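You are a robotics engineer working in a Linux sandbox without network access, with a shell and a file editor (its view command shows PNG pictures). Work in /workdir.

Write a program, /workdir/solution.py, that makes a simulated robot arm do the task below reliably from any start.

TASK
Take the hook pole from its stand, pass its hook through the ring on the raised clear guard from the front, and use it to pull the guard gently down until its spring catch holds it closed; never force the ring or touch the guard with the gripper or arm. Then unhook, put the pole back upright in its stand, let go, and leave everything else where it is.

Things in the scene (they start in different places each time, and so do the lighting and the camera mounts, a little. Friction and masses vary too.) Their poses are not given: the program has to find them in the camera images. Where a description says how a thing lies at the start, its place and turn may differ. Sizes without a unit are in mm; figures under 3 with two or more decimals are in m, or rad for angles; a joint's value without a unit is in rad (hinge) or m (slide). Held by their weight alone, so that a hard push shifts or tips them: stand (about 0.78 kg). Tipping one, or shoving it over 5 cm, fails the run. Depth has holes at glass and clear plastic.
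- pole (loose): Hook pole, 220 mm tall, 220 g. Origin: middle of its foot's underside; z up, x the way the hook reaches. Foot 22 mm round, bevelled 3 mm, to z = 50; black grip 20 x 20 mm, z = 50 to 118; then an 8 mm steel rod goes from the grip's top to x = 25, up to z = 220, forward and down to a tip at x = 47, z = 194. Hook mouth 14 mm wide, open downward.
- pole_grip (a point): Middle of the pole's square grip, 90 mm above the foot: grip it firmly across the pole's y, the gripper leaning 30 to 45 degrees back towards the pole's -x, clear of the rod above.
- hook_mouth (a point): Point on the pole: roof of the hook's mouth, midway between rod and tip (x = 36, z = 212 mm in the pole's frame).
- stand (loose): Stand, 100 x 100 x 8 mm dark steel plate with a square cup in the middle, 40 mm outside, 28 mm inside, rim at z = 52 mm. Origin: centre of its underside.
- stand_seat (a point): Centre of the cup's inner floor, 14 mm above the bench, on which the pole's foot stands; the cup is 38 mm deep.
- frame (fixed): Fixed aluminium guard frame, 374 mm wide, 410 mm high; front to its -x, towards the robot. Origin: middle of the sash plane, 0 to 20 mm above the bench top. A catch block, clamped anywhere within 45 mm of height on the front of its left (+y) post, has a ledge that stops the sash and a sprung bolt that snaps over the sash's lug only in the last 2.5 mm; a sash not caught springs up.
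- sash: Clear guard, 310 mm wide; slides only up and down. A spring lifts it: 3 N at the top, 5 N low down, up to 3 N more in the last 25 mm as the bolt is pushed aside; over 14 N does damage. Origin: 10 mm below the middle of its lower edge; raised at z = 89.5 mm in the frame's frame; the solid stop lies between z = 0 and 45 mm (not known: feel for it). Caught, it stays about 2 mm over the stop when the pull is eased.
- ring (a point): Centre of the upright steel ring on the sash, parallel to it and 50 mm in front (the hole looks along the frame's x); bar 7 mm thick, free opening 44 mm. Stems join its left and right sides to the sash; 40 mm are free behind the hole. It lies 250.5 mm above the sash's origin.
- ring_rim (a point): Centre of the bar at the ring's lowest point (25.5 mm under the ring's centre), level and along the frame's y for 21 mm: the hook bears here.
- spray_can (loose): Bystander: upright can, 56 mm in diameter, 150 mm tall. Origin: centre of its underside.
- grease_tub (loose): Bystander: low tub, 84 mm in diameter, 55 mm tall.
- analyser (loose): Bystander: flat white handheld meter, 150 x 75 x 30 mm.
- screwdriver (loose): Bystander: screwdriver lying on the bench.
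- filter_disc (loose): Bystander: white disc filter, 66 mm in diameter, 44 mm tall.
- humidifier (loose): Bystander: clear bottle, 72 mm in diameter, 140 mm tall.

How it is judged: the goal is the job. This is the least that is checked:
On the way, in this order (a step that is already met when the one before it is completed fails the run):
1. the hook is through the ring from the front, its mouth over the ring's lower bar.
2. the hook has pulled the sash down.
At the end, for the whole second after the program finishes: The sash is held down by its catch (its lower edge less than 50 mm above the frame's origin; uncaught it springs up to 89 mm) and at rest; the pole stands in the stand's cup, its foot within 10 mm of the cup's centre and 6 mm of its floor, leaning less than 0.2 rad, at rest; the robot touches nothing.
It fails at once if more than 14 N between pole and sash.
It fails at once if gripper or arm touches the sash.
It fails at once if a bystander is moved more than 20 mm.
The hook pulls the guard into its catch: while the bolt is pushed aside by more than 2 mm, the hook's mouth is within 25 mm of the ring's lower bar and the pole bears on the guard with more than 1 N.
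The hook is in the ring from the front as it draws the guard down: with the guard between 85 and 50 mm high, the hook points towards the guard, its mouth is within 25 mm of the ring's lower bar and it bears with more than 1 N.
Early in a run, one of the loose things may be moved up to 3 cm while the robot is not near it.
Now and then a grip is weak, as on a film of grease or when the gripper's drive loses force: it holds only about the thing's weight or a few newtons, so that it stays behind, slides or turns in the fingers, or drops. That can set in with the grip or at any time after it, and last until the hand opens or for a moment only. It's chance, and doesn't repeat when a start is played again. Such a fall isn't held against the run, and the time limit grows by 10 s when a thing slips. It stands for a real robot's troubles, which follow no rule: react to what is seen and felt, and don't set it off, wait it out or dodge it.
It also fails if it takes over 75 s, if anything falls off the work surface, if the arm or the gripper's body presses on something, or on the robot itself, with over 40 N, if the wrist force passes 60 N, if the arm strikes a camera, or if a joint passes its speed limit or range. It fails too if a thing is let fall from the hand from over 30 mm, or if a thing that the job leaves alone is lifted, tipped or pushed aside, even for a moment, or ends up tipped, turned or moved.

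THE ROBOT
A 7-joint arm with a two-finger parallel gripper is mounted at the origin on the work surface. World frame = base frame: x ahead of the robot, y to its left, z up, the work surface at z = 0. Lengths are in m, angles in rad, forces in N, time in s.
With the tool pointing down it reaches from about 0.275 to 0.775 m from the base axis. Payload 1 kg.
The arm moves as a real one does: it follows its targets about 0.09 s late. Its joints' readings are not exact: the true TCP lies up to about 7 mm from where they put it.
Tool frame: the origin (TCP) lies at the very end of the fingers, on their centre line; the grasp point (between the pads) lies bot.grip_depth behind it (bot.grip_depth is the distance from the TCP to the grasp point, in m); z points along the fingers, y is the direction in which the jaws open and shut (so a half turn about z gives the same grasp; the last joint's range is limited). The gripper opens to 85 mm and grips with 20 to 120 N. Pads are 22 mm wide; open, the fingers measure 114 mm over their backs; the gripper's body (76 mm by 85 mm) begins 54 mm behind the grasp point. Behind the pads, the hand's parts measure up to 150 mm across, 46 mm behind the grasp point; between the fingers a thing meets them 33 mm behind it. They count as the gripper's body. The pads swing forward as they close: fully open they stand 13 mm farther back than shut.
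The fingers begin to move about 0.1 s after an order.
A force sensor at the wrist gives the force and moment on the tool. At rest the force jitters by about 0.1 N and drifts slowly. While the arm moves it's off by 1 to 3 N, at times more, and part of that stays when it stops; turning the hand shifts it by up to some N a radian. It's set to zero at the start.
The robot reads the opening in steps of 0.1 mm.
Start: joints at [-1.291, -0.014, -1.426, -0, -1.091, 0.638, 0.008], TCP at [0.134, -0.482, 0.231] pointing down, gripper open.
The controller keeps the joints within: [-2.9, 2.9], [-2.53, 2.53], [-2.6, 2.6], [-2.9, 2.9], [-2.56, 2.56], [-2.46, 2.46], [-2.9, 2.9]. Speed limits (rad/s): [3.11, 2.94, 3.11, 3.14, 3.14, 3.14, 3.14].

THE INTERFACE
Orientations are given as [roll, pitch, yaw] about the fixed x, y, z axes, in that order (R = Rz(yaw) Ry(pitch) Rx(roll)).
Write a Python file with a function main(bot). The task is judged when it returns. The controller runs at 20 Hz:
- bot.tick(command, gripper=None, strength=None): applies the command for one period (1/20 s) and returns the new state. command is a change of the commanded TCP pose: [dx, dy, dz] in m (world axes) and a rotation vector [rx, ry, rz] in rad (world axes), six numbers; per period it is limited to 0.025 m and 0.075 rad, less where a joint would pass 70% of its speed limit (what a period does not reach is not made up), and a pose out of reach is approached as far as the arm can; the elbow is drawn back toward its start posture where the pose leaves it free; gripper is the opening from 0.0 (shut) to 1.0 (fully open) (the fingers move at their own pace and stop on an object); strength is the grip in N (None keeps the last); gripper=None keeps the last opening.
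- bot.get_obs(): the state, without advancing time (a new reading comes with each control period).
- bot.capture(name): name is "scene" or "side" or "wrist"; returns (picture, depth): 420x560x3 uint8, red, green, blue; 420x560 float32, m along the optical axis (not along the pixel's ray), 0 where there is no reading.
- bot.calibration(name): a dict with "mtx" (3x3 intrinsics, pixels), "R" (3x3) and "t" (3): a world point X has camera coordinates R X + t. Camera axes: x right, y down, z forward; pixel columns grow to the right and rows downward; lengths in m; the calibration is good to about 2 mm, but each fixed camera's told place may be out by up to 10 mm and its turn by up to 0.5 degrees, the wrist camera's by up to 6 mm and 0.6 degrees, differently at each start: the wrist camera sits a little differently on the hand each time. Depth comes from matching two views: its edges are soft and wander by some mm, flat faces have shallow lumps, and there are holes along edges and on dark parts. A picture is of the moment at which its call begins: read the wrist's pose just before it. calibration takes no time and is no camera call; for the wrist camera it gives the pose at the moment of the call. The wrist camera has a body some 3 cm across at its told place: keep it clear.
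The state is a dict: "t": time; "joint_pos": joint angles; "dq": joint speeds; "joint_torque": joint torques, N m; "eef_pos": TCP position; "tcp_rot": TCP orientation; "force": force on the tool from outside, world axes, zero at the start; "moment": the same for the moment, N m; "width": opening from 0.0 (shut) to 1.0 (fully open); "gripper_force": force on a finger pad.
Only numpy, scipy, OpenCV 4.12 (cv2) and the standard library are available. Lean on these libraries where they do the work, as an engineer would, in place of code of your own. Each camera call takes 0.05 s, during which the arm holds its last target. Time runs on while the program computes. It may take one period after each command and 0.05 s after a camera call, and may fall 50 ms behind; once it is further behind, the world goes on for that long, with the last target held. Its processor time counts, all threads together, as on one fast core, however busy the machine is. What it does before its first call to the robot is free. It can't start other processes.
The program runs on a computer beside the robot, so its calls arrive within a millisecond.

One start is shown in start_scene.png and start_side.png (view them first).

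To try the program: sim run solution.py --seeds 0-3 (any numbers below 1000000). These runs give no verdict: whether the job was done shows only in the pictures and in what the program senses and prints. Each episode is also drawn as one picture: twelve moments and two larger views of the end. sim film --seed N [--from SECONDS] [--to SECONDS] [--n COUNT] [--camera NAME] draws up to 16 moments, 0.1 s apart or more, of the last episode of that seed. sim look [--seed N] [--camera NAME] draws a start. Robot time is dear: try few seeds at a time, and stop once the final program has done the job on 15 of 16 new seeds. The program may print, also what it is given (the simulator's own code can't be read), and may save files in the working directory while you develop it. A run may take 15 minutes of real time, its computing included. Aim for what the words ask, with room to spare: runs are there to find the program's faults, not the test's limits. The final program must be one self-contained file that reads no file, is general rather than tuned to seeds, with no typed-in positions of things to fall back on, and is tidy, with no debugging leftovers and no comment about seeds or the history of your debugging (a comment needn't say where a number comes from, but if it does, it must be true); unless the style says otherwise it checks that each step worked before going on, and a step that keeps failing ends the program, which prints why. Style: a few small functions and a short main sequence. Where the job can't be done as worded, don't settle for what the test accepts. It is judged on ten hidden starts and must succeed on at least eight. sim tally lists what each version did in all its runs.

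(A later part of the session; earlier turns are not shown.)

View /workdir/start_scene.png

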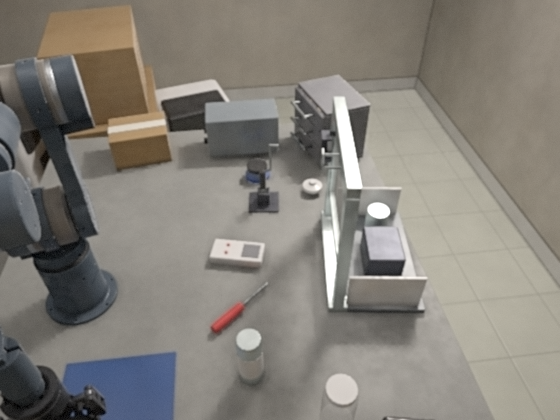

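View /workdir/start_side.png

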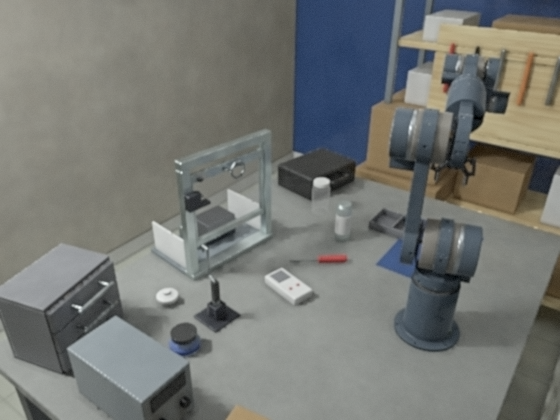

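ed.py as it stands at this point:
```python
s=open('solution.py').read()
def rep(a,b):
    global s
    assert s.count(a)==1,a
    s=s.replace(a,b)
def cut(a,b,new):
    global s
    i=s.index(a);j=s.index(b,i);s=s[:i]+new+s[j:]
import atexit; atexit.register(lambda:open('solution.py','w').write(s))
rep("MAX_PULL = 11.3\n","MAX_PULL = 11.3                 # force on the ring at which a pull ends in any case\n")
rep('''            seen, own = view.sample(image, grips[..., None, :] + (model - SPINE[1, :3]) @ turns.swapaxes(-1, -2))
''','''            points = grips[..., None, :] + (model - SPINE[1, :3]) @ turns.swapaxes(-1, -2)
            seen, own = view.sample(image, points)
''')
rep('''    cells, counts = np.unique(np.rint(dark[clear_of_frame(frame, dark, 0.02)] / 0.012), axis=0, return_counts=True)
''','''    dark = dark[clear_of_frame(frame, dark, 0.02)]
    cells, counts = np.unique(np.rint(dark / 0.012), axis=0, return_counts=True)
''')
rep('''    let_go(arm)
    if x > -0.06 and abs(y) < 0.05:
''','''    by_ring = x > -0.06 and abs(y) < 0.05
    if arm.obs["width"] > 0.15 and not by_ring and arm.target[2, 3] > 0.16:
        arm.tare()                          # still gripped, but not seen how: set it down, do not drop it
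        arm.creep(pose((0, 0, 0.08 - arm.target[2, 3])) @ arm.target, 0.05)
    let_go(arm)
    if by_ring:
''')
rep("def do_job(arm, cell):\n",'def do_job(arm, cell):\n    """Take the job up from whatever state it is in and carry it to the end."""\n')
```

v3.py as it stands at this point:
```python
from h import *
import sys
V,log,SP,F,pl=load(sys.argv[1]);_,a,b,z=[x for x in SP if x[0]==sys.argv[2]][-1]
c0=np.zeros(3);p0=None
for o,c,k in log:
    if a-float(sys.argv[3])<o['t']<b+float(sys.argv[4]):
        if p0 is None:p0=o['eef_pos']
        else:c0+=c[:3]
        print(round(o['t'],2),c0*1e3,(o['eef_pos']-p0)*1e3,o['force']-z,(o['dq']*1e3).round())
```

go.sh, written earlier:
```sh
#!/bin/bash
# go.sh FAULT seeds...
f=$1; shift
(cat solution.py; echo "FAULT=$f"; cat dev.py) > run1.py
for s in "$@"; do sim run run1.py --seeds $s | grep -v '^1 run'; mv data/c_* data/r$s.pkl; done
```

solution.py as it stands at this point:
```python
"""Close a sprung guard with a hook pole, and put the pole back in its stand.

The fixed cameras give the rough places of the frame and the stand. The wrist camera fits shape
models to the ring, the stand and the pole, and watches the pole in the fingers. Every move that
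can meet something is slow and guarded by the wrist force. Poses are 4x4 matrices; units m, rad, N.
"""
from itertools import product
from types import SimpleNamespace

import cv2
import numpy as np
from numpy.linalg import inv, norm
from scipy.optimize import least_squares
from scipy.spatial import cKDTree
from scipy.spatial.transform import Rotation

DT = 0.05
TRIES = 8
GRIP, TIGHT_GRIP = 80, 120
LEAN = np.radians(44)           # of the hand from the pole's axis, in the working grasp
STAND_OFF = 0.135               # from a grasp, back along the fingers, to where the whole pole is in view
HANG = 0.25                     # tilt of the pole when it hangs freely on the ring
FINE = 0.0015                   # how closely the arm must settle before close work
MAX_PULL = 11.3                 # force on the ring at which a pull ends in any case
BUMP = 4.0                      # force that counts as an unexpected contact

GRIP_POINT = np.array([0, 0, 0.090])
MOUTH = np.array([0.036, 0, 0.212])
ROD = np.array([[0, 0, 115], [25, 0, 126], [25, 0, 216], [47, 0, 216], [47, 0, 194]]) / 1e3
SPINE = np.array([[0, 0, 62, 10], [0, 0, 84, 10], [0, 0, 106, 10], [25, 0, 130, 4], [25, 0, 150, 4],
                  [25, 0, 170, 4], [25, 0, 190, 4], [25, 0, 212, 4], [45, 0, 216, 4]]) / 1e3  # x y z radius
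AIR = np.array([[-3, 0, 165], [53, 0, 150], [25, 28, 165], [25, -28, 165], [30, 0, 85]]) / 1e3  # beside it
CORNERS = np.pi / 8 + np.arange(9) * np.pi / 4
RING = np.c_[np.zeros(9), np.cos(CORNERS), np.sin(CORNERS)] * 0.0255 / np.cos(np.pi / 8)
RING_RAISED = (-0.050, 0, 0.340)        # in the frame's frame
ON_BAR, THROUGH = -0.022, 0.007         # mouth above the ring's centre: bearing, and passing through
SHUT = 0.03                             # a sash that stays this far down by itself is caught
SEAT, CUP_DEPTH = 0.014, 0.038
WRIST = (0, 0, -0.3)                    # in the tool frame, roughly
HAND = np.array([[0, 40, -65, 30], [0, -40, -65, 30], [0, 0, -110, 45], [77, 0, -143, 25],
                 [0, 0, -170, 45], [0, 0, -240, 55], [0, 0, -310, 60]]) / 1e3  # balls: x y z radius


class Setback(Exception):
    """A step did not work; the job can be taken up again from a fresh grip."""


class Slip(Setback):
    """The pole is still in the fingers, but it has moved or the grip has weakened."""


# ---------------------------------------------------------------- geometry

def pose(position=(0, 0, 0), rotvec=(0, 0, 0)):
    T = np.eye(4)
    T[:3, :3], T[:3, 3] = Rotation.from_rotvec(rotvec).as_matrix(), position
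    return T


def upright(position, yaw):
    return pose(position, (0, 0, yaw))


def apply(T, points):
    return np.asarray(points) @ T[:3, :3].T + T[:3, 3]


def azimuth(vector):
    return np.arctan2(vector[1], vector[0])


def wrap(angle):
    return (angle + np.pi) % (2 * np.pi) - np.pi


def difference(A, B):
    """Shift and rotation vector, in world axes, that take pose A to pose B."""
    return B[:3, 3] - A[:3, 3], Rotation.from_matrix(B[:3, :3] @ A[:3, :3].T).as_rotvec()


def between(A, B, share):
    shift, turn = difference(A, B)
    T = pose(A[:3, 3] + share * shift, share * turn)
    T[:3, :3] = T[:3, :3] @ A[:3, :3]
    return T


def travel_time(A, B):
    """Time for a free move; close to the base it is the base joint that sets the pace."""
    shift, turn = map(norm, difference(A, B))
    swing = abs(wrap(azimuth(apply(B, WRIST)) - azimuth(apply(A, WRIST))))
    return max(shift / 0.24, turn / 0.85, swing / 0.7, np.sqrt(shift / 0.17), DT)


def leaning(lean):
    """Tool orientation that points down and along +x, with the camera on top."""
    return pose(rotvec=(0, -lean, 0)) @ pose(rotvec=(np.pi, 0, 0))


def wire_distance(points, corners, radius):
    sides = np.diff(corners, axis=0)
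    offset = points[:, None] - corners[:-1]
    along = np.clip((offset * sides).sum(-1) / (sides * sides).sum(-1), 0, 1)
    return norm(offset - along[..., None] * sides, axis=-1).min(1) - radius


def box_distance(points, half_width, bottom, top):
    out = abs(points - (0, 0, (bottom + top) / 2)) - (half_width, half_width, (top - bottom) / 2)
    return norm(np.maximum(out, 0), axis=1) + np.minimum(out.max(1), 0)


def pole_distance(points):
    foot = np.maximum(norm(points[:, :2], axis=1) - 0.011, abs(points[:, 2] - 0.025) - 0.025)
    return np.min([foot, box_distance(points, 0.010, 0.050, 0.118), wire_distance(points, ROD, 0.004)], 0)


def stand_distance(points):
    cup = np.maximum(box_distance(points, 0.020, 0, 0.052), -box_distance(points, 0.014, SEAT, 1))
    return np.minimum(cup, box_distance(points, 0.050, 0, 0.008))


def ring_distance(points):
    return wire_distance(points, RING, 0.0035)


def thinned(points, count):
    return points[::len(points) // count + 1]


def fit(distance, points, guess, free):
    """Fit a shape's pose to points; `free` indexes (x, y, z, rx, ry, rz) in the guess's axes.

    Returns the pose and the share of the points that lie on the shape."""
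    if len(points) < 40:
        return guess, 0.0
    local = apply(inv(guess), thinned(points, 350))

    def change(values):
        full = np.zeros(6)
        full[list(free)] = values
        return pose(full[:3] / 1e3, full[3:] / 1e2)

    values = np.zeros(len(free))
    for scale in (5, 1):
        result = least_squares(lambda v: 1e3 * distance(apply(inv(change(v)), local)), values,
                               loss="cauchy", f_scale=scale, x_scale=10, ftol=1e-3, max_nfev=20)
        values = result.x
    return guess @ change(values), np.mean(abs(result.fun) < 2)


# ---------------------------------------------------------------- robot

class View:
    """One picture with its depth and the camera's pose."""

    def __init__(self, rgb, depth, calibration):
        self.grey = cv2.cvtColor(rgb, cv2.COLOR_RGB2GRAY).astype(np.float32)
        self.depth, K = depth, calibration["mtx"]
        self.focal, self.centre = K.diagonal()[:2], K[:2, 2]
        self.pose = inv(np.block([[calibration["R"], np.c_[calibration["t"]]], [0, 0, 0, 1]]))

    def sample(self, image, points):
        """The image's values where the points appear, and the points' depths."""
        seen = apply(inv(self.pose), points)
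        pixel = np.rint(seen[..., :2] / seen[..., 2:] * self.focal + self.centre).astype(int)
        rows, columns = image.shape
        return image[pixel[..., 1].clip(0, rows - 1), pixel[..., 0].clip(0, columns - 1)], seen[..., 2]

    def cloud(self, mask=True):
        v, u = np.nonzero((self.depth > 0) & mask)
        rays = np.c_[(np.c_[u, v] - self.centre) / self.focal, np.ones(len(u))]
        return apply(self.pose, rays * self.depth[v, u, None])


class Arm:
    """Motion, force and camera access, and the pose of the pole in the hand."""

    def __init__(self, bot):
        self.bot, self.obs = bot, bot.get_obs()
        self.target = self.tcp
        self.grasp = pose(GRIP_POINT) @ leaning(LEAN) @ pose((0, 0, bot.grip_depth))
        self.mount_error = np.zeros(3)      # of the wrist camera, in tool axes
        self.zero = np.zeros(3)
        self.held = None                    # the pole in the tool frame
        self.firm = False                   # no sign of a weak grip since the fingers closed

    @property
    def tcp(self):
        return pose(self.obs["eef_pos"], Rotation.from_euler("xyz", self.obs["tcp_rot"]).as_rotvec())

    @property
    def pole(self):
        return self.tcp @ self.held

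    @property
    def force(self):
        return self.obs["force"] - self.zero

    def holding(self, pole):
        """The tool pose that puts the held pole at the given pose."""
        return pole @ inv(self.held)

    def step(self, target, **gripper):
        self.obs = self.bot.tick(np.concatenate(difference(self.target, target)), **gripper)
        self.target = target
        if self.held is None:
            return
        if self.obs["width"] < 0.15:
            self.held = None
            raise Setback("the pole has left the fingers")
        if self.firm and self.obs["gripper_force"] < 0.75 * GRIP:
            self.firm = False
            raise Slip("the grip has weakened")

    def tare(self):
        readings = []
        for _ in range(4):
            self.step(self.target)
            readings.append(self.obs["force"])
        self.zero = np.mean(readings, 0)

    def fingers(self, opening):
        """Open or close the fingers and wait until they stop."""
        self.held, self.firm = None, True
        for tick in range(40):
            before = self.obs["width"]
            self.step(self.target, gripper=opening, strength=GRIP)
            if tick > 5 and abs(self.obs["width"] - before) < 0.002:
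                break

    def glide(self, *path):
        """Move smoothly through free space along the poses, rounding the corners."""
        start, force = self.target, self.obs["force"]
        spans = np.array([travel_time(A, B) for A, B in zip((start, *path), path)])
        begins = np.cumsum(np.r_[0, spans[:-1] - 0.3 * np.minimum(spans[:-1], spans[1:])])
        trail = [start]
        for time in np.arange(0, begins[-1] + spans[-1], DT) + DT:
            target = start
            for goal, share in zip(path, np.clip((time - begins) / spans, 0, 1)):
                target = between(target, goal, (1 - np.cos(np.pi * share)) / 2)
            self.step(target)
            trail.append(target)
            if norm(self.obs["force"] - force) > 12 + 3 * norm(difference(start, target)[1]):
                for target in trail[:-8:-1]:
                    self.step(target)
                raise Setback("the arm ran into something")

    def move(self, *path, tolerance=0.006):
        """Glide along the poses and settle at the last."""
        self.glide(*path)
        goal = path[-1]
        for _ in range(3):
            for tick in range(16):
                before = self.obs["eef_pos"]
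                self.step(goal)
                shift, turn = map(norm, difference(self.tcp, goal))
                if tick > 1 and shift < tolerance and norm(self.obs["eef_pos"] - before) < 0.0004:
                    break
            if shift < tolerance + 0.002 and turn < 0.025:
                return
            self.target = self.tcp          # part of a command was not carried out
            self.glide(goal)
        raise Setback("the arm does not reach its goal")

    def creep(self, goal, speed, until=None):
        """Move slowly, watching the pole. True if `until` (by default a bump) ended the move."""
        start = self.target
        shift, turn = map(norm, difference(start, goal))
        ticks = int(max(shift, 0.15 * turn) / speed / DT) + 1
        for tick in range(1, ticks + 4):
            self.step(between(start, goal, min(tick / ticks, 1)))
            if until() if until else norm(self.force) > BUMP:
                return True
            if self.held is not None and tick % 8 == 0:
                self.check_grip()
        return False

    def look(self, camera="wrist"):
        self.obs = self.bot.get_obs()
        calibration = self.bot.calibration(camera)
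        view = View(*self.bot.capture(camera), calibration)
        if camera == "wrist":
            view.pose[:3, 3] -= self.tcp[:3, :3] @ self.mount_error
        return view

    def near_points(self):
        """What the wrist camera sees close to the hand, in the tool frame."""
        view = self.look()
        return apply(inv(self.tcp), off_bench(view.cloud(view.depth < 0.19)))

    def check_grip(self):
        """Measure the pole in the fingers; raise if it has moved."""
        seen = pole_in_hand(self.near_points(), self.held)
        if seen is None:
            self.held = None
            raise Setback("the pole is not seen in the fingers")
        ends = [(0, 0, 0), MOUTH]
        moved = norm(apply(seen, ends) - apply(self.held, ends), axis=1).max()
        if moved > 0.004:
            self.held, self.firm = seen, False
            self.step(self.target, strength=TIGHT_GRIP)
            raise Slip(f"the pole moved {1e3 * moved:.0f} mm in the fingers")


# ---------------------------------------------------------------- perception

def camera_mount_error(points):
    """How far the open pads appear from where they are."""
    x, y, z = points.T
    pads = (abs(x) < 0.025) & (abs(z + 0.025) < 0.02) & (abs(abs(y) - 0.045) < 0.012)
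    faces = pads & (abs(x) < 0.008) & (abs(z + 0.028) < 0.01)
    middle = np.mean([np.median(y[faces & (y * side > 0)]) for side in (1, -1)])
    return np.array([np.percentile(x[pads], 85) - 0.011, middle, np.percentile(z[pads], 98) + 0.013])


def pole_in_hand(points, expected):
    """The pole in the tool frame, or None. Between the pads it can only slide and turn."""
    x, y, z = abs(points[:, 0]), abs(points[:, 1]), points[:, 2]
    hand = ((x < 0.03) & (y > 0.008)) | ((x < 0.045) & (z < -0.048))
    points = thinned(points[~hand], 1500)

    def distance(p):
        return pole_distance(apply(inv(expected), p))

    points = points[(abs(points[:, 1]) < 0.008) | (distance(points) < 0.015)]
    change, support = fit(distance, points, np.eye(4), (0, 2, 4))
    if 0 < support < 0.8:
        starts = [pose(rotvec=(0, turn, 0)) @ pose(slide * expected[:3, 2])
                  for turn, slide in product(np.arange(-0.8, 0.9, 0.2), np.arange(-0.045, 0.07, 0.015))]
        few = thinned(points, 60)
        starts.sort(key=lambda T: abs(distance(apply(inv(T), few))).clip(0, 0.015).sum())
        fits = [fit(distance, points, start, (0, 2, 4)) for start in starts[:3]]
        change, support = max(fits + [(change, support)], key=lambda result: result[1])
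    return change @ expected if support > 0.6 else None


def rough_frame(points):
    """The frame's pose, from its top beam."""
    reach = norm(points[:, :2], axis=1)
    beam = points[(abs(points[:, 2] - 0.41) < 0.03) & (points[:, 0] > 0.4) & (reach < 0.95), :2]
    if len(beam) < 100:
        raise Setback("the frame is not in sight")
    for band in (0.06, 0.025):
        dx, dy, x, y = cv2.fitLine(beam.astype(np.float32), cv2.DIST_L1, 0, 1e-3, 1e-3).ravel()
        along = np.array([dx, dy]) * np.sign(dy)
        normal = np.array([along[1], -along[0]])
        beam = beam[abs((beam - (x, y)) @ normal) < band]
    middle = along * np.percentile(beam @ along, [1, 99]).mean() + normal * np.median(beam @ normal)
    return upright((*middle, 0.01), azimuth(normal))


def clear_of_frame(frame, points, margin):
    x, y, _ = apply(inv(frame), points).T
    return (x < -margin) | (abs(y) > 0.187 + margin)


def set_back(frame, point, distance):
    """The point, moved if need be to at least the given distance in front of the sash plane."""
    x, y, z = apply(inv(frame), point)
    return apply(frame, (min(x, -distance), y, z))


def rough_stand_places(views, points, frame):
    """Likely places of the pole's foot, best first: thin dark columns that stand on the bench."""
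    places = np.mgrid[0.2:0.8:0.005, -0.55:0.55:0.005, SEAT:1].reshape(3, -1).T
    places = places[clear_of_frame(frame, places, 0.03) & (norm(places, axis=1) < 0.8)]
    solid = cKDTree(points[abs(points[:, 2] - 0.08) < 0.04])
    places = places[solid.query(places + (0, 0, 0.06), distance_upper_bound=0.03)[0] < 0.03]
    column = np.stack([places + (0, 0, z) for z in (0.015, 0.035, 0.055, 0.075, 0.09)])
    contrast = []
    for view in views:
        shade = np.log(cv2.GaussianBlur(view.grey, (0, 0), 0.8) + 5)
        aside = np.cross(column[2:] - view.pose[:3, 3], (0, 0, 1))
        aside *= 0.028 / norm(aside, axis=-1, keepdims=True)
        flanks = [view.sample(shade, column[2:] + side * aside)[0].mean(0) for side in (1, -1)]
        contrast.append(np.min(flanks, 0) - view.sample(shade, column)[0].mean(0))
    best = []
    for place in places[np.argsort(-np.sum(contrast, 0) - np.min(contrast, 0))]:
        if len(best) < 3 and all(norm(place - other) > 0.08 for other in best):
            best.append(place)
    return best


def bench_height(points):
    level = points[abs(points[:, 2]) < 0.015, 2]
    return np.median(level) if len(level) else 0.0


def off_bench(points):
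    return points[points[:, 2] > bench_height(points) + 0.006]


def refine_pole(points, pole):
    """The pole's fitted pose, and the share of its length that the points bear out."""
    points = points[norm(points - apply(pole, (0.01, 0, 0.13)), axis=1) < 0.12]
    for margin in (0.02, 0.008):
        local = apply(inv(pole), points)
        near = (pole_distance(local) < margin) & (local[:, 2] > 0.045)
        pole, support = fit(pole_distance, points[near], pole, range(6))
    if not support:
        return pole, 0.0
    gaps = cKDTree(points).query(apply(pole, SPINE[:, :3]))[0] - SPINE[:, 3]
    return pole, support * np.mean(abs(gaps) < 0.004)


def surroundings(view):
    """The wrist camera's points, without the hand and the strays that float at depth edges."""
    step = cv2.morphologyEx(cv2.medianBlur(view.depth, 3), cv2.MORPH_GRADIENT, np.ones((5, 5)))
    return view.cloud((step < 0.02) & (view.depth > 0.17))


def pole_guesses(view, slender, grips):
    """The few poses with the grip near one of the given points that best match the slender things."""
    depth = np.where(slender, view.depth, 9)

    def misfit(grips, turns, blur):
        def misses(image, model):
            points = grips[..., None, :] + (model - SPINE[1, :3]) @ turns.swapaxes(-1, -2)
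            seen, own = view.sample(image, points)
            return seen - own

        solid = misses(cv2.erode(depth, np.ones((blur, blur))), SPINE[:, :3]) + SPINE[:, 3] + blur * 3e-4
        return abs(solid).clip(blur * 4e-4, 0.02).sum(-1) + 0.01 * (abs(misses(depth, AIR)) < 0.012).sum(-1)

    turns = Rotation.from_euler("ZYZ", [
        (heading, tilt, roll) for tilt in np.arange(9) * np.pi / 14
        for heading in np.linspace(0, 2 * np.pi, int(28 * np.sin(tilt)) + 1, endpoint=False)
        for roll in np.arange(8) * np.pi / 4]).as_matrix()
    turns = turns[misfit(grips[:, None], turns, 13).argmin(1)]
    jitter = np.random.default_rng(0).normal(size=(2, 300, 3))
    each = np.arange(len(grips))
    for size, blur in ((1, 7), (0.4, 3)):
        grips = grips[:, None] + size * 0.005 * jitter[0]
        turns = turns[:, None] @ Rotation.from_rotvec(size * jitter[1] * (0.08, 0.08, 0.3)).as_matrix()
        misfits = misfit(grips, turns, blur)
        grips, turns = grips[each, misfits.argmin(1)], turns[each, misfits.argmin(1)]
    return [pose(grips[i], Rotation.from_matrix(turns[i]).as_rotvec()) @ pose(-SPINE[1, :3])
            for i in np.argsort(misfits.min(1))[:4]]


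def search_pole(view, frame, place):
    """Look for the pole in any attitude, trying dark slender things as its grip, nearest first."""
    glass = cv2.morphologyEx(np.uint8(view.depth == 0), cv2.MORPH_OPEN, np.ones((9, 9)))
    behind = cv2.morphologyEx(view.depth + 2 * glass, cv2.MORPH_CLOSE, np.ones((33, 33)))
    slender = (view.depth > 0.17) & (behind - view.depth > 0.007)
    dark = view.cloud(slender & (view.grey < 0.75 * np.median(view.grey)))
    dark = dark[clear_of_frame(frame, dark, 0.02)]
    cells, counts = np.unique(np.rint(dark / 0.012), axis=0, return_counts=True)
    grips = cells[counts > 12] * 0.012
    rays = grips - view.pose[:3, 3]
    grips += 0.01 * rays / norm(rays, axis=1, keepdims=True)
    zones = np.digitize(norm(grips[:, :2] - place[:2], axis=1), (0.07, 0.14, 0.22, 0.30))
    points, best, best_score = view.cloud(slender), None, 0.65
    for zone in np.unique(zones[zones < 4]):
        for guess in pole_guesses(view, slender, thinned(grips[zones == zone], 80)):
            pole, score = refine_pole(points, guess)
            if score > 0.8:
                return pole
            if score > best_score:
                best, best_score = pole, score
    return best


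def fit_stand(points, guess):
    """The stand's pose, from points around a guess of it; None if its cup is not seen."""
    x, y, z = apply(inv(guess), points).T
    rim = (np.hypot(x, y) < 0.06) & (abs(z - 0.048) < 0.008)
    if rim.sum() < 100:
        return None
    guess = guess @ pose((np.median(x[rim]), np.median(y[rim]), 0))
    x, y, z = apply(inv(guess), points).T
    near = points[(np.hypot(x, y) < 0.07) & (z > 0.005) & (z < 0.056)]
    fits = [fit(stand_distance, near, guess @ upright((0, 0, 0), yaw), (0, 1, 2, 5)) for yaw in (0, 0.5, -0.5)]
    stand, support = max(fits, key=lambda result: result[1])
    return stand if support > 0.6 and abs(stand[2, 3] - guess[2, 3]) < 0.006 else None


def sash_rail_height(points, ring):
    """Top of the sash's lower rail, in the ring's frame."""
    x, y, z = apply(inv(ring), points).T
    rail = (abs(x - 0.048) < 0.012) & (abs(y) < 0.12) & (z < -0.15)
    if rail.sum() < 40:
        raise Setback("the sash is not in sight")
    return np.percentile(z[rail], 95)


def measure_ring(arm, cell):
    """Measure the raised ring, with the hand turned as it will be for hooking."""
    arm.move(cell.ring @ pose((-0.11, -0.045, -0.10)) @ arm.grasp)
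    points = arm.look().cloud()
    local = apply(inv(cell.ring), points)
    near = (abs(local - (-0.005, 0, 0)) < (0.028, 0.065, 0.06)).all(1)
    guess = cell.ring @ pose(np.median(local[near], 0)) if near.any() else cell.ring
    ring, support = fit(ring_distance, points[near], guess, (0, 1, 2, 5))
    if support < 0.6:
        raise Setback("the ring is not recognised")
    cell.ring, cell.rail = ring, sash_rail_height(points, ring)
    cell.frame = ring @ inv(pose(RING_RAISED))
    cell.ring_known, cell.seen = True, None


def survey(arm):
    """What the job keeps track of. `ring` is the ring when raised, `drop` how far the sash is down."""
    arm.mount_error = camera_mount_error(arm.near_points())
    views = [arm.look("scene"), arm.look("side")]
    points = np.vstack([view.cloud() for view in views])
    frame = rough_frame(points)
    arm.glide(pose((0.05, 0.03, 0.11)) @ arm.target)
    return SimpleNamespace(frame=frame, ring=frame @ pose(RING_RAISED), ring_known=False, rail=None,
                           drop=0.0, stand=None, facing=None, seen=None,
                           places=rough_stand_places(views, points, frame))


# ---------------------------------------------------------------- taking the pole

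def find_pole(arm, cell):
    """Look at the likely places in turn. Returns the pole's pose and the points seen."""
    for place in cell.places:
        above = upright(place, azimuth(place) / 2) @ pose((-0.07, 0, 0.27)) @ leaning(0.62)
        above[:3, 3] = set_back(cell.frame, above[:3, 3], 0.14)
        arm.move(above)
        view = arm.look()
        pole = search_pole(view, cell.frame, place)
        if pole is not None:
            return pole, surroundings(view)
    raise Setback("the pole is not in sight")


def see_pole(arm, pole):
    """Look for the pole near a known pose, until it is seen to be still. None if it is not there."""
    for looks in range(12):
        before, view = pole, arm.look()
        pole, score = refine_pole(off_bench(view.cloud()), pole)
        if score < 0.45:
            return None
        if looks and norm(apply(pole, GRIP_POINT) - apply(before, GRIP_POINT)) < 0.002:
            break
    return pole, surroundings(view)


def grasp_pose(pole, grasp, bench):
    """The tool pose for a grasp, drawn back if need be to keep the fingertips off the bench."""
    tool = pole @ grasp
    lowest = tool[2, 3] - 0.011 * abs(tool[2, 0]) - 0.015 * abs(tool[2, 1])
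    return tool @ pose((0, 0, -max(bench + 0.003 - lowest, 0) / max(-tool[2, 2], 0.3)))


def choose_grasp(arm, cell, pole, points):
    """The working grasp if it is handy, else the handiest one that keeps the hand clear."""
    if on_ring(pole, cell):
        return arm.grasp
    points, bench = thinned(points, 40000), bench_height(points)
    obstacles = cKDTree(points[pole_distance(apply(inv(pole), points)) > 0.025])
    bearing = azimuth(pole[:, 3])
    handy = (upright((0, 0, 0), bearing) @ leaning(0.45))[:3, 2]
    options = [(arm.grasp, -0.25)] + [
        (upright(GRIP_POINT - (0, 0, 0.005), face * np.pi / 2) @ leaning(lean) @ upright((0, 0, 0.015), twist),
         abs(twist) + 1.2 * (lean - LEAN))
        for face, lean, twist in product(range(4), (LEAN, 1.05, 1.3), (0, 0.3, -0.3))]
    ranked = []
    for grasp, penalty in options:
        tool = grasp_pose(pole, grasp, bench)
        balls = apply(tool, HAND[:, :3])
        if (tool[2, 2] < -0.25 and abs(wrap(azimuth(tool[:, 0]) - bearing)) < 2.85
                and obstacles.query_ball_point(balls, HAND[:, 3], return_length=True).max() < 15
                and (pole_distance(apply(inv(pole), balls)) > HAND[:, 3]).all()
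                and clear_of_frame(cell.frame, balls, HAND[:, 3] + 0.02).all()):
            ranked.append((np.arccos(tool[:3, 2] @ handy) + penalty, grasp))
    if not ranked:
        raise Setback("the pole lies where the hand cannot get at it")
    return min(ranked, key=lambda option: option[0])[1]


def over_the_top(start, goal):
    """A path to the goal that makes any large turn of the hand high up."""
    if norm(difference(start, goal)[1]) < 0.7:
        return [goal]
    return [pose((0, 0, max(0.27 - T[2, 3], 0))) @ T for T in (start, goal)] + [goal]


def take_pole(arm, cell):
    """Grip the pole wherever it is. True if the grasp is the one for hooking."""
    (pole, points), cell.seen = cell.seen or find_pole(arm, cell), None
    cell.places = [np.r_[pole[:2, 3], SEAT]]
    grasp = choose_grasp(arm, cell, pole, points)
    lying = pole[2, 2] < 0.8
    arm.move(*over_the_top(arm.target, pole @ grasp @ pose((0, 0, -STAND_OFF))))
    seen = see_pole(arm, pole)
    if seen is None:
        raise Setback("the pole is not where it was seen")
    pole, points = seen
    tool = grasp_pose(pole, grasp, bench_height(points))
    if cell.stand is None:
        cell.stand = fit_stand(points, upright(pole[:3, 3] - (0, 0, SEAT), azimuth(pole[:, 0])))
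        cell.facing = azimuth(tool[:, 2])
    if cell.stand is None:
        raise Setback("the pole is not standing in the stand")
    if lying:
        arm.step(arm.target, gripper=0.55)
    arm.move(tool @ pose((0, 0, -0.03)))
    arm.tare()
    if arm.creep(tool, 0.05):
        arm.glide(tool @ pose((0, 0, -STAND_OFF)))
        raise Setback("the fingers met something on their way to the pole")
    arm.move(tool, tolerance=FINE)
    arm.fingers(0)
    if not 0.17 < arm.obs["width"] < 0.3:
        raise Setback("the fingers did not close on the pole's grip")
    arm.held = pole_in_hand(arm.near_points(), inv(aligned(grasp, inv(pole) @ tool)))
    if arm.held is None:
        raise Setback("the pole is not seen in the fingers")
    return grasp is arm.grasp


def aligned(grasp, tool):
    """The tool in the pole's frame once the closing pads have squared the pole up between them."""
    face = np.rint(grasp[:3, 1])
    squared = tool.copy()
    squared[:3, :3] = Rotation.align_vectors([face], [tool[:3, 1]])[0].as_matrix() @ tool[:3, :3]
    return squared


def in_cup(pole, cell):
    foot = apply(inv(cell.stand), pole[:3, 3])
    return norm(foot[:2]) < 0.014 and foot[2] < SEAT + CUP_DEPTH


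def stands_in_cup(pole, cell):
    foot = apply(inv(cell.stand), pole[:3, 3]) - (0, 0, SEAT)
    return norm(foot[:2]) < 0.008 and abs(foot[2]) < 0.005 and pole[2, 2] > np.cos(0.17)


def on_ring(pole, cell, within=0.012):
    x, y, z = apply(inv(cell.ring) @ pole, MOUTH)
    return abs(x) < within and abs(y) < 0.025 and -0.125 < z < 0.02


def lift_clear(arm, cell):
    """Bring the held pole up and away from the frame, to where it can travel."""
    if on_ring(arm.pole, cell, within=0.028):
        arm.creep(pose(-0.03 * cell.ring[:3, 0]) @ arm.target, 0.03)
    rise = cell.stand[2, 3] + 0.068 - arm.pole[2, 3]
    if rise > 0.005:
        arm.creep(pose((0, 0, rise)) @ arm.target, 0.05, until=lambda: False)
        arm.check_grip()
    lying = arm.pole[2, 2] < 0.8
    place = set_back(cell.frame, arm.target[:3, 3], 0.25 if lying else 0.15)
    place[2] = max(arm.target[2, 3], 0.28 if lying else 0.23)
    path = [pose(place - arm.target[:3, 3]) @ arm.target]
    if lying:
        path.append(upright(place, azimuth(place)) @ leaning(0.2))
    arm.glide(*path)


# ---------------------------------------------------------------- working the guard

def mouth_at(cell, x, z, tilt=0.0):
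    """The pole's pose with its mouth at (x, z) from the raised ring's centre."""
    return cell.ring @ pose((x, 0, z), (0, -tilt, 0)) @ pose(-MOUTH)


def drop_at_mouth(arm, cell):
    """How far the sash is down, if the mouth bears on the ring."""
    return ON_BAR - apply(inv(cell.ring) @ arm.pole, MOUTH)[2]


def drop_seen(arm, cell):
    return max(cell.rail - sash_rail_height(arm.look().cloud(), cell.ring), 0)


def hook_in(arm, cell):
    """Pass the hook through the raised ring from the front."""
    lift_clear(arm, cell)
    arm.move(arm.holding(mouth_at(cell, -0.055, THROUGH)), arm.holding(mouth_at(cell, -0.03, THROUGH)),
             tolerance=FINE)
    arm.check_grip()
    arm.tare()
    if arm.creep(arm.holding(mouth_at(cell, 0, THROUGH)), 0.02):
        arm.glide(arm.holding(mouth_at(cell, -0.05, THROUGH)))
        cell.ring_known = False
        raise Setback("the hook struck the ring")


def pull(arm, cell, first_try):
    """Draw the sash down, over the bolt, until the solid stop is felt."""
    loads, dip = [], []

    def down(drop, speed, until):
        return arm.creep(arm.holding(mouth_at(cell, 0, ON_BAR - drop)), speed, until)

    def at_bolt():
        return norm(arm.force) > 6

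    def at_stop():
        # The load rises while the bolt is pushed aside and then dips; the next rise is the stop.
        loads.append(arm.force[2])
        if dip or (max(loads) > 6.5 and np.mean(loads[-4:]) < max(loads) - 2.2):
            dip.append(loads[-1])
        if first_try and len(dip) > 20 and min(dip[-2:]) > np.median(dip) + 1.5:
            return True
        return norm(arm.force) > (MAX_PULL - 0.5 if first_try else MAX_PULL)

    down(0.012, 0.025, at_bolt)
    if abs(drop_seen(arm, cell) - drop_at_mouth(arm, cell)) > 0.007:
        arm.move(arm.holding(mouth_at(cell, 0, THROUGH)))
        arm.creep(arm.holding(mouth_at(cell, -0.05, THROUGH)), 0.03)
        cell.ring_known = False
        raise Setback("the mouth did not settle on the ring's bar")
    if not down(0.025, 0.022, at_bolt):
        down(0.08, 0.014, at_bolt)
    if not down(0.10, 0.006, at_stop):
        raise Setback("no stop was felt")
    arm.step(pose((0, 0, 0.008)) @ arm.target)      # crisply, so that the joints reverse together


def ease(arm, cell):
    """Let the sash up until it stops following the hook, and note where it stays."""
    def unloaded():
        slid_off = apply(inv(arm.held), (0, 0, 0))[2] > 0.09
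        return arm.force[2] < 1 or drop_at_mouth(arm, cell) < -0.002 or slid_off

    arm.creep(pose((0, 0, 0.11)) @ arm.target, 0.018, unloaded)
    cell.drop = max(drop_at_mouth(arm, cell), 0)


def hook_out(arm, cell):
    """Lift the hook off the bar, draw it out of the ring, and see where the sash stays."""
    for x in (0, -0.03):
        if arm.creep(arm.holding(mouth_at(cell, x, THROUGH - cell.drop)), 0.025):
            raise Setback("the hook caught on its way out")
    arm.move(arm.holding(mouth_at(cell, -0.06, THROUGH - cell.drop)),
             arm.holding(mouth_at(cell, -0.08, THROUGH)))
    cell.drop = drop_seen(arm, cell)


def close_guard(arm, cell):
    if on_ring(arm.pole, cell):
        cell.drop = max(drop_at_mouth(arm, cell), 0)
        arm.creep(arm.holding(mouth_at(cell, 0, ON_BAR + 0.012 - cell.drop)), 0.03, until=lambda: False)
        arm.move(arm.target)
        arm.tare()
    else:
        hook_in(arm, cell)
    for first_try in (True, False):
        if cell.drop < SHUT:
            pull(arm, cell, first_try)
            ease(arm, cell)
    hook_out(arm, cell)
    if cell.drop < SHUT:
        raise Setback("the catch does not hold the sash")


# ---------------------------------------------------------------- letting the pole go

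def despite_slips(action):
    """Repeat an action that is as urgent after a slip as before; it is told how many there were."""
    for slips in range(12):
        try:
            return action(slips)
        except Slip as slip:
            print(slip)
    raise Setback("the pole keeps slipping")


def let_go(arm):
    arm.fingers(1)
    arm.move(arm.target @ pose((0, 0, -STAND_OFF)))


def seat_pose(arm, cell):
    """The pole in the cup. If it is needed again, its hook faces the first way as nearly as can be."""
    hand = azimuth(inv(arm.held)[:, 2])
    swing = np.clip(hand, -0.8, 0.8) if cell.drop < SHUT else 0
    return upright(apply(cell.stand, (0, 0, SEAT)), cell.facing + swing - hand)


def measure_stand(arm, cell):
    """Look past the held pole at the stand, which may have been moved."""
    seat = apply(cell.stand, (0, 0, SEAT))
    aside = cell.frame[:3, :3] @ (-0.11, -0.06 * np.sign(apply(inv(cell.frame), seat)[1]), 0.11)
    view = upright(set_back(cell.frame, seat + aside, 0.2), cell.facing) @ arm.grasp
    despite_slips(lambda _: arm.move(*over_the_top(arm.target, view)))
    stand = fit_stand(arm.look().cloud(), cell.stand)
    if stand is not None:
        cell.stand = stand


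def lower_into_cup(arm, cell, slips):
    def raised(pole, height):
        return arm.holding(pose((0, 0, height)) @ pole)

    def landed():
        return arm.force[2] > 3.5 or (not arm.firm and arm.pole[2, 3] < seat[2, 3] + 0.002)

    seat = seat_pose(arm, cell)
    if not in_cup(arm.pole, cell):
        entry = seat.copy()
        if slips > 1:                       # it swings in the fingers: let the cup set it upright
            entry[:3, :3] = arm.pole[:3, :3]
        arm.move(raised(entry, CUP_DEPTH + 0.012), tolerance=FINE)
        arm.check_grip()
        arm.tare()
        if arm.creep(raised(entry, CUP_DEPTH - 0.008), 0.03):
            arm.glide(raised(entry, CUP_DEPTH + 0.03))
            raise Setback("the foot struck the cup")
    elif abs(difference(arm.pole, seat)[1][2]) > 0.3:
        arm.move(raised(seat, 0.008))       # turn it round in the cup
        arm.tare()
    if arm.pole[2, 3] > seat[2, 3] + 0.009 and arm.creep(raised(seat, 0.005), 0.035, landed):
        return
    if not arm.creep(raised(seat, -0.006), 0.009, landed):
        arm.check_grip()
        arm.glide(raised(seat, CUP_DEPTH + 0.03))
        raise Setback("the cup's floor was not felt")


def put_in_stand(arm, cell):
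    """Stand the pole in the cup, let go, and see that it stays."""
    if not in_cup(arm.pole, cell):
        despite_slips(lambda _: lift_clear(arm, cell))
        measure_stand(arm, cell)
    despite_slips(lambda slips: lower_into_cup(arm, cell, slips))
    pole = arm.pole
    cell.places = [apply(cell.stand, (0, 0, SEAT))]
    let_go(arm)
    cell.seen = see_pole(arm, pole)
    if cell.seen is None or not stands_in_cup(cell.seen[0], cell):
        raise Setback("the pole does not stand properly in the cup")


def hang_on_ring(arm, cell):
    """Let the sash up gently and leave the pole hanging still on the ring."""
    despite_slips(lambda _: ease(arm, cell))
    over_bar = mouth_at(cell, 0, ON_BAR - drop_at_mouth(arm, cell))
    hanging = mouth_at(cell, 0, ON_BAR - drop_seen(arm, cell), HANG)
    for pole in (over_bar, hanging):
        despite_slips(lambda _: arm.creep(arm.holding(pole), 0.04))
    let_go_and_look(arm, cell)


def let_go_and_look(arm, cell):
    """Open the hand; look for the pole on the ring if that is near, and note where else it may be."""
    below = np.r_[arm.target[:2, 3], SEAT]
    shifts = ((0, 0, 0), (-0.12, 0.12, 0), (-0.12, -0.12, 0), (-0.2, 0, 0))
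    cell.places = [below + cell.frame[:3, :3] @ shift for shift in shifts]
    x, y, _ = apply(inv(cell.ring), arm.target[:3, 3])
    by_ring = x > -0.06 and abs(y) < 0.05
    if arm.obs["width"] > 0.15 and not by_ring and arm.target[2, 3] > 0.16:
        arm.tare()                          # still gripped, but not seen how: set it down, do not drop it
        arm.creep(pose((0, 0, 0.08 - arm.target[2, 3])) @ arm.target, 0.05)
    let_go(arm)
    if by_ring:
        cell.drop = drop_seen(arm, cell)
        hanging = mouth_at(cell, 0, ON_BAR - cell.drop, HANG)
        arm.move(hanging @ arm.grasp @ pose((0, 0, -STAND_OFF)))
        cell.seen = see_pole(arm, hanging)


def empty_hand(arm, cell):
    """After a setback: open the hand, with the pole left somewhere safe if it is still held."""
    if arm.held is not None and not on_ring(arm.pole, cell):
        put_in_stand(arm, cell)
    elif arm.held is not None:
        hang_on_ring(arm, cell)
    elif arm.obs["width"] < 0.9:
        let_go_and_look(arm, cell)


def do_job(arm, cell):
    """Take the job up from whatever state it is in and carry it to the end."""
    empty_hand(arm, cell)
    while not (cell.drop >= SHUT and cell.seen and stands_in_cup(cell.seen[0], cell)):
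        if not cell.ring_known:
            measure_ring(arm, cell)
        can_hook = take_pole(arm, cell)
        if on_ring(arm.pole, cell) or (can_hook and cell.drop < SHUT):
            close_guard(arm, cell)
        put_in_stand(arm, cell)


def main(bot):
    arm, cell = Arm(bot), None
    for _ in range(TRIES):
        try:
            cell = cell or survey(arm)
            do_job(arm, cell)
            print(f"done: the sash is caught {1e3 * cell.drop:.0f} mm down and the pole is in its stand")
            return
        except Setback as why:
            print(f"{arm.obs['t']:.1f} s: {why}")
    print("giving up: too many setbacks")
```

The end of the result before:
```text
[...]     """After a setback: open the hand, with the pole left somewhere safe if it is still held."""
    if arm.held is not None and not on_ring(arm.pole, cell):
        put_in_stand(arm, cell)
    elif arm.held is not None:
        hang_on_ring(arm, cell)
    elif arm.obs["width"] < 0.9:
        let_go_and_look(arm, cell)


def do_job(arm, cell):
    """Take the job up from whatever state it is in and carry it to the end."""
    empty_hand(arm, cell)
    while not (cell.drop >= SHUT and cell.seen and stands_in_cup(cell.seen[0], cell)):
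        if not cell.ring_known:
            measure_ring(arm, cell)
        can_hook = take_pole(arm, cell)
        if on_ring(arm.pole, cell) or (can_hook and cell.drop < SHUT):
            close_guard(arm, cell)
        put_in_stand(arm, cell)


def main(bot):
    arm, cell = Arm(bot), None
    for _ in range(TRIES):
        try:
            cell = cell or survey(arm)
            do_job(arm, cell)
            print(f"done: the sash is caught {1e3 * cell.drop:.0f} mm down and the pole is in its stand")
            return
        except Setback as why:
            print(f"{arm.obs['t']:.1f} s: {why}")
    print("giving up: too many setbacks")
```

```bash
cd /workdir; cat ed0.py - > ed.py <<'E'
rep("(arm.grasp, -0.25)","(arm.grasp, -0.45)")
rep('''    while not (cell.drop >= SHUT and cell.seen and stands_in_cup(cell.seen[0], cell)):
''','''    for _ in range(4):                      # a pole picked off the bench is first stood up and turned
        if cell.drop >= SHUT and cell.seen and stands_in_cup(cell.seen[0], cell):
            return
''')
rep('''        put_in_stand(arm, cell)


def main''','''        put_in_stand(arm, cell)
    raise Setback("no grasp fit for hooking was found")


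def main''')
rep('''        (upright(GRIP_POINT - (0, 0, 0.005), face * np.pi / 2) @ leaning(lean) @ upright((0, 0, 0.015), twist),
         abs(twist) + 1.2 * (lean - LEAN))''','''        (upright((0, 0, 0.085), face * np.pi / 2) @ leaning(lean) @ upright((0, 0, 0.015), twist),
         abs(twist) + 1.2 * (lean - LEAN))''')
E
python3 ed.py; sim run solution.py --seeds 2000-2003; sim run solution.py --seeds 2004-2007
```

```text
seed 2000: ran (49.81 s, 0.26 s of it while the program computed)
  peaks (forces smoothed over 0.04 s; joint_speed as a share of its limit): {'wrist_N': 8.18, 'joint_speed': 0.45}
  printed:
    27.0 s: the hook caught on its way out
    done: the sash is caught 84 mm down and the pole is in its stand
seed 2001: ran (41.42 s, 0.17 s of it while the program computed)
  peaks (forces smoothed over 0.04 s; joint_speed as a share of its limit): {'wrist_N': 6.04, 'joint_speed': 0.67}
  printed:
    done: the sash is caught 54 mm down and the pole is in its stand
seed 2002: ran (37.12 s, 0.12 s of it while the program computed)
  peaks (forces smoothed over 0.04 s; joint_speed as a share of its limit): {'wrist_N': 6.69, 'joint_speed': 0.49}
  printed:
    done: the sash is caught 60 mm down and the pole is in its stand
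seed 2003: ran (39.61 s, 0.26 s of it while the program computed)
  peaks (forces smoothed over 0.04 s; joint_speed as a share of its limit): {'wrist_N': 6.25, 'joint_speed': 0.36}
  printed:
    done: the sash is caught 68 mm down and the pole is in its stand
seed 2000 drawn, picture: /workdir/pics/film_44_2000.png
seed 2001 drawn, picture: /workdir/pics/film_44_2001.png
seed 2002 drawn, picture: /workdir/pics/film_44_2002.png
seed 2003 drawn, picture: /workdir/pics/film_44_2003.png
4 run
seed 2004: ran (36.63 s, 0.17 s of it while the program computed)
  peaks (forces smoothed over 0.04 s; joint_speed as a share of its limit): {'wrist_N': 5.57, 'joint_speed': 0.66}
  printed:
    done: the sash is caught 47 mm down and the pole is in its stand
seed 2005: ran (36.56 s, 0.21 s of it while the program computed)
  peaks (forces smoothed over 0.04 s; joint_speed as a share of its limit): {'wrist_N': 6.39, 'joint_speed': 0.57}
  printed:
    done: the sash is caught 44 mm down and the pole is in its stand
seed 2006: ran (39.1 s, 0.2 s of it while the program computed)
  peaks (forces smoothed over 0.04 s; joint_speed as a share of its limit): {'wrist_N': 6.03, 'joint_speed': 0.56}
  printed:
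    done: the sash is caught 59 mm down and the pole is in its stand
seed 2007: ran (46.98 s, 4.22 s of it while the program computed)
  peaks (forces smoothed over 0.04 s; joint_speed as a share of its limit): {'wrist_N': 8.24, 'joint_speed': 0.69}
  printed:
    27.1 s: the hook caught on its way out
    36.3 s: the arm does not reach its goal
    40.4 s: the pole is not in sight
    41.3 s: the pole is not in sight
    42.2 s: the pole is not in sight
    43.1 s: the pole is not in sight
    44.0 s: the pole is not in sight
    45.0 s: the pole is not in sight
    giving up: too many setbacks
seed 2004 drawn, picture: /workdir/pics/film_48_2004.png
seed 2005 drawn, picture: /workdir/pics/film_48_2005.png
seed 2006 drawn, picture: /workdir/pics/film_48_2006.png
seed 2007 drawn, picture: /workdir/pics/film_48_2007.png
4 run
```

View /workdir/pics/film_48_2007.png

```bash
cd /workdir; sim film --seed 2007 --from 26 --to 37 --n 16 --camera wrist; ./go.sh None 2007; python3 v3.py 2007 ease 0.5 2.0 2>&1 | head -70
```

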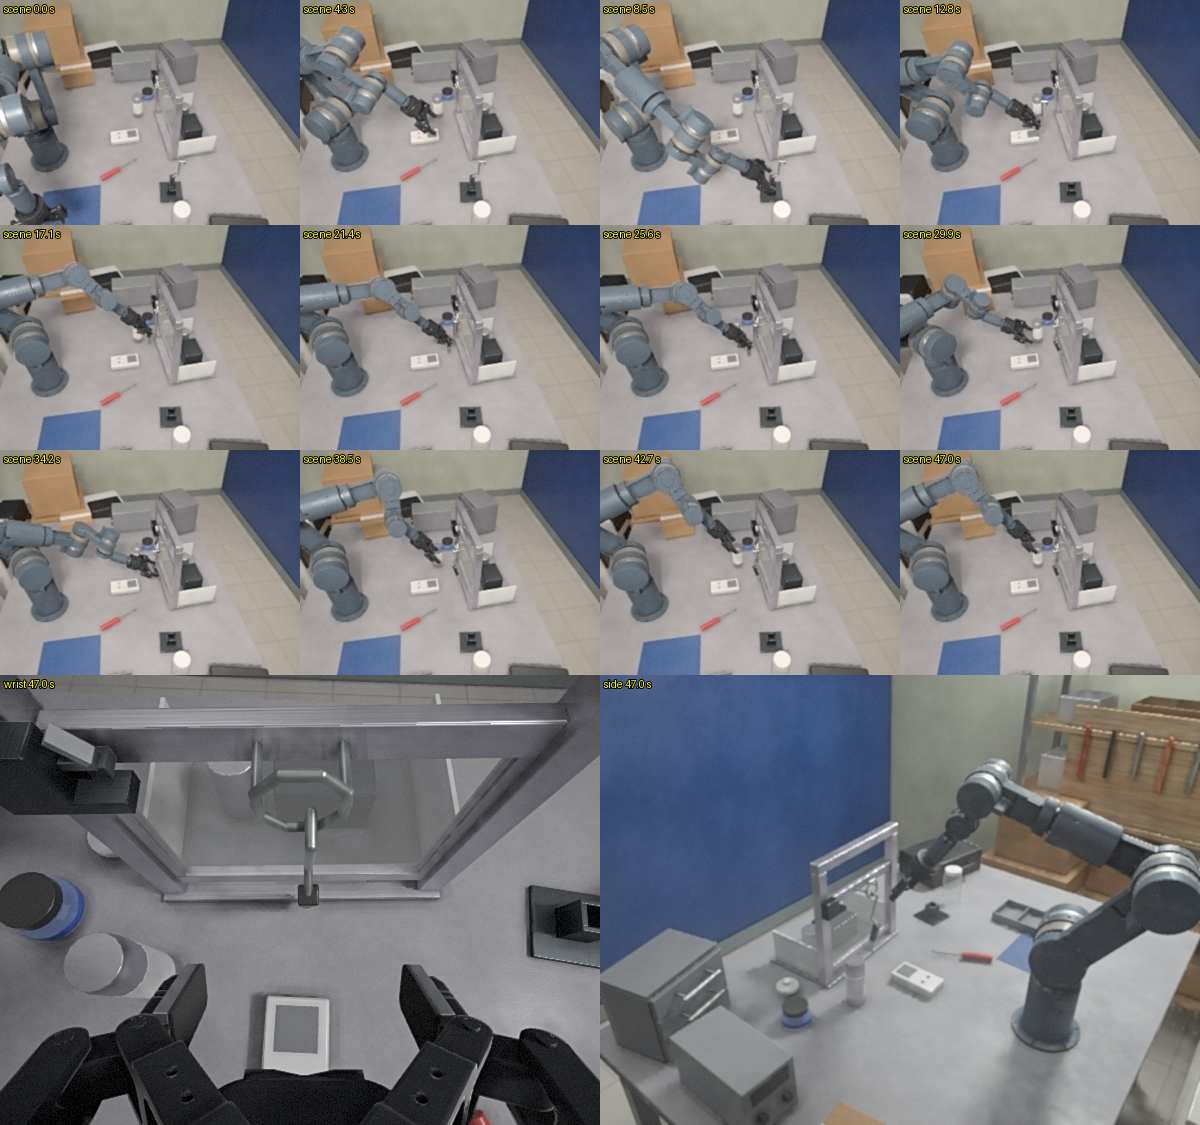

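```text
picture: /workdir/pics/part_2_2007.png
seed 2007: ran (54.93 s, 4.08 s of it while the program computed)
  peaks (forces smoothed over 0.04 s; joint_speed as a share of its limit): {'wrist_N': 7.99, 'joint_speed': 0.7}
  printed:
    27.5 s: the hook caught on its way out
    34.1 s: the arm does not reach its goal
    36.4 s: the pole is not in sight
    38.5 s: the pole lies where the hand cannot get at it
    47.0 s: the arm does not reach its goal
    50.9 s: the pole is not in sight
    51.9 s: the pole is not in sight
    52.8 s: the pole is not in sight
    giving up: too many setbacks
    measure_ring:1.1-3.5 find_pole:3.5-5.0 take_pole:3.5-9.4 hook_in:9.4-17.1 pull:17.1-27.2 ease:27.2-27.5 hook_out:27.5-27.5 ease:27.5-27.6 let_go:27.7-29.5 hang_on_ring:27.5-30.4 take_pole:30.4-34.1 find_pole:34.1-36.4 take_pole:34.1-36.4 find_pole:36.4-38.5 take_pole:36.4-38.5 find_pole:38.5-40.3 take_pole:38.5-47.0 find_pole:47.0-50.9 take_pole:47.0-50.9 find_pole:50.9-51.9 take_pole:50.9-51.9 find_pole:51.9-52.8 take_pole:51.9-52.8
    peak [('pull', 9.0), ('ease', 9.4), ('ease', 7.2)] q [1.29 1.16 2.6  1.45 2.27 1.53 1.69]
seed 2007 drawn, picture: /workdir/pics/film_49_2007.png
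27.06 [0. 0. 0.] [0. 0. 0.] [2.6 1.1 6.2] [  1.   5.  -6. -13.  12.  -8.  17.]
27.11 [ 0.   0.  -0.3] [ 0.2  0.1 -0.1] [2.7 0.9 6.9] [  1.   6.  -6. -13.  13.  -8.  16.]
27.16 [ 0.   0.  -0.6] [ 0.3  0.1 -0.2] [2.2 0.5 8. ] [  1.   7.  -6. -13.  14.  -8.  16.]
27.21 [0.  0.  7.4] [ 0.4  0.1 -0.2] [2.  0.5 7.9] [ 1.  0. -0.  0.  1. -1.  0.]
27.26 [0.  0.  8.3] [ 0.  -0.1 -0.1] [ 2.9 -1.8  8.7] [   1.  -21.   34.   58.  -94.    2. -138.]
27.31 [0.  0.  9.2] [-1.  -0.2  0.3] [ 4.  -0.3  3.3] [   0.  -31.   50.   99.  -94.   39. -112.]
27.36 [ 0.   0.  10.1] [-1.7 -0.2  1. ] [ 5.7 -1.   3.4] [  0. -34.  52.  77. -56.  44. -67.]
27.41 [ 0.  0. 11.] [-1.8  0.1  2.4] [ 5.2 -2.1  3.4] [ -0. -31.  45.  39. -36.  17. -47.]
27.46 [ 0.   0.  11.9] [-1.8  0.2  3.5] [ 5.   1.1 -0.8] [  1. -24.  28.  43. -42.  34. -31.]
27.51 [ 0.   0.  13.1] [-2.3  0.2  3.9] [ 5.8  0.4 -1. ] [  0. -18.  16.  37. -34.  20. -43.]
27.56 [ 0.  0. 14.] [-2.7  0.1  4.1] [ 6.8  0.  -2.6] [  0. -19.  22.  37. -37.  24. -46.]
27.66 [ 0.   0.  12.1] [-2.8  0.3  5.4] [ 7.   0.3 -1.6] [ 0. -5. 11. -0.  0. -2.  0.]
27.71 [ 1.8 -0.1 11.8] [-2.7  0.3  5.5] [7.5 1.4 0.8] [  1.   0.  -4. -20.   9.   3. 136.]
27.76 [ 1.8 -0.1 11.8] [-1.9 -0.3  6. ] [ 6.   0.6 -1.4] [  29.  -18.  -65. -198.   68.    1.  180.]
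27.81 [ 1.8 -0.1 11.8] [-1.1 -1.2  6.2] [5.9 0.  0.2] [  22.  -20.  -67. -132.   44.  -34.   95.]
27.86 [ 1.8 -0.1 11.8] [-1.2 -1.6  5.7] [-0.3 -0.8  1.1] [  5. -16. -36. -24.  -1.  -5.  37.]
27.91 [ 1.8 -0.1 11.8] [-1.3 -1.7  5.6] [-0.5 -0.5  1.7] [  1. -18.  -6.  -1.   8. -11.  15.]
27.96 [ 1.8 -0.1 11.8] [-0.8 -1.3  6.4] [-0.6 -0.5  1.6] [  0. -22.   1. -10.  18. -17.   5.]
28.01 [ 1.8 -0.1 11.8] [-0.2 -1.1  7.4] [-0.1  0.5  1.4] [ -1. -23.  -0. -11.  11.  -9.   2.]
28.06 [ 1.8 -0.1 11.8] [ 0.2 -0.9  8.2] [ 0.2 -0.   1.6] [ -0. -20.   0.  -6.   5.  -4.   0.]
28.11 [ 1.8 -0.1 11.8] [ 0.4 -0.8  8.8] [0.2 0.2 1.9] [  0. -16.   0.  -3.   5.  -6.   0.]
28.16 [ 1.8 -0.1 11.8] [ 0.7 -0.7  9.3] [-0.3  0.3  1.8] [ -0. -13.  -1.  -2.   3.  -5.  -0.]
28.21 [ 1.8 -0.1 11.8] [ 0.8 -0.6  9.6] [ 0.2 -0.1  1.7] [-0. -8.  1. -3.  3. -3. -0.]
28.26 [ 1.8 -0.1 11.8] [ 0.9 -0.5  9.9] [ 0.1 -0.1  1.5] [ 0. -6.  0. -1.  3. -2. -0.]
28.31 [ 1.8 -0.1 11.8] [ 1.  -0.5 10. ] [ 0.3 -0.1  1.6] [-0. -3.  0. -2.  2. -2. -1.]
28.36 [ 1.8 -0.1 11.8] [ 1.1 -0.5 10.2] [ 0.4 -0.   1.6] [-0. -2.  0. -1.  3. -1.  0.]
28.41 [ 1.  -0.1 12.5] [ 1.2 -0.5 10.3] [0.1 0.  2. ] [  3. -11.  -1.   0.  -2.  -1.   0.]
28.46 [-1.2  0.1 14.7] [ 1.3 -0.1 11.1] [-0.2 -0.3  0.8] [ 20. -65.  -0.  -0.  -1.  -1.  -1.]
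28.51 [-4.7  0.2 18.2] [ 1.2  0.4 13.4] [0.7 0.8 1.3] [  55. -184.  -17.    0. -150.    0.  -53.]
28.56 [-9.6  0.5 23.1] [-0.9 -0.1 16.4] [ 0.8 -0.2  0.8] [  98. -339.  -53.   22. -289.   -0.  -69.]
28.61 [-15.6   0.8  29. ] [-4.5 -0.1 20.6] [ 1.1 -0.7  1.6] [ 142. -487.  -83.   86. -368.   46.  -86.]
28.66 [-22.6   1.1  35.9] [-9.8  0.2 25.6] [ 0.7 -0.1  1. ] [ 187. -614.  -99.  103. -457.   97.  -90.]
28.71 [-30.3   1.5  43.6] [-16.1   0.4  31.8] [ 1.1 -0.9  1.9] [ 231. -714. -102.   91. -536.  113.  -87.]
28.76 [-38.4   1.9  51.7] [-23.2   0.7  39.1] [ 0.2 -0.3  1.6] [ 273. -785.  -94.   73. -594.  133.  -73.]
28.81 [-46.8   2.4  60. ] [-30.9   1.2  47.2] [-1.   0.9  1.4] [ 313. -825.  -76.   48. -636.  154.  -51.]
28.86 [-55.2   2.8  68.3] [-38.9   1.7  55.8] [1.1 1.1 0.6] [ 349. -831.  -53.   17. -653.  175.  -26.]
28.91 [-63.3   3.2  76.4] [-47.1   2.3  64.7] [2.7 0.6 1. ] [ 377. -809.  -27.   -0. -651.  188.   -1.]
28.96 [-70.9   3.6  83.9] [-55.4   3.3  73.2] [ 1.5 -0.8  2.5] [ 395. -757.   -1.   -0. -628.  196.   -1.]
29.01 [-77.7   3.9  90.6] [-63.6   4.8  80.8] [0.2 0.3 2.3] [ 402. -686.    1.   -8. -581.  196.   54.]
29.06 [-83.5   4.2  96.4] [-71.4   5.9  87.2] [ 0.8 -0.5  2.5] [ 392. -596.    1.  -78. -524.  189.   69.]
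29.11 [-88.2   4.5 101. ] [-78.2   6.2  92.6] [-0.5 -0.3  1.1] [ 362. -494.   -0. -104. -448.  170.   75.]
29.16 [-91.5   4.6 104.4] [-83.9   6.4  96.9] [-0.7 -0.1  2.6] [ 311. -387.   13.  -94. -364.  144.   73.]
29.21 [-93.5   4.7 106.3] [-88.3   6.7 100.6] [-0.3  0.1  1.9] [ 243. -273.   32.  -75. -272.  107.   64.]
29.26 [-94.    4.7 106.8] [-91.3   6.9 103.4] [-1.4  0.3  1.9] [ 154. -152.   47.  -52. -179.   76.   43.]
29.31 [-94.    4.7 106.8] [-92.9   6.8 105.3] [-0.8  0.3  1.8] [ 64. -39.  46. -27. -90.  29.  24.]
29.36 [-94.    4.7 106.8] [-93.5   6.5 106.1] [-0.2  0.2  1.5] [  3.  -1.  34.  -8. -45.   5.  14.]
29.41 [-94.    4.7 106.8] [-93.7   6.1 106.5] [0.4 0.5 1.5] [  1.  -0.  20.  -5. -30.   1.   8.]
29.46 [-94.    4.7 106.8] [-93.8   5.7 106.8] [0.  0.4 1.9] [  0.   5.  15.  -4. -24.  -1.   6.]
29.51 [-94.    4.7 106.8] [-94.    5.4 106.8] [0.3 0.  1.6] [  0.  19.  13.  -5. -20.  -1.   5.]
```

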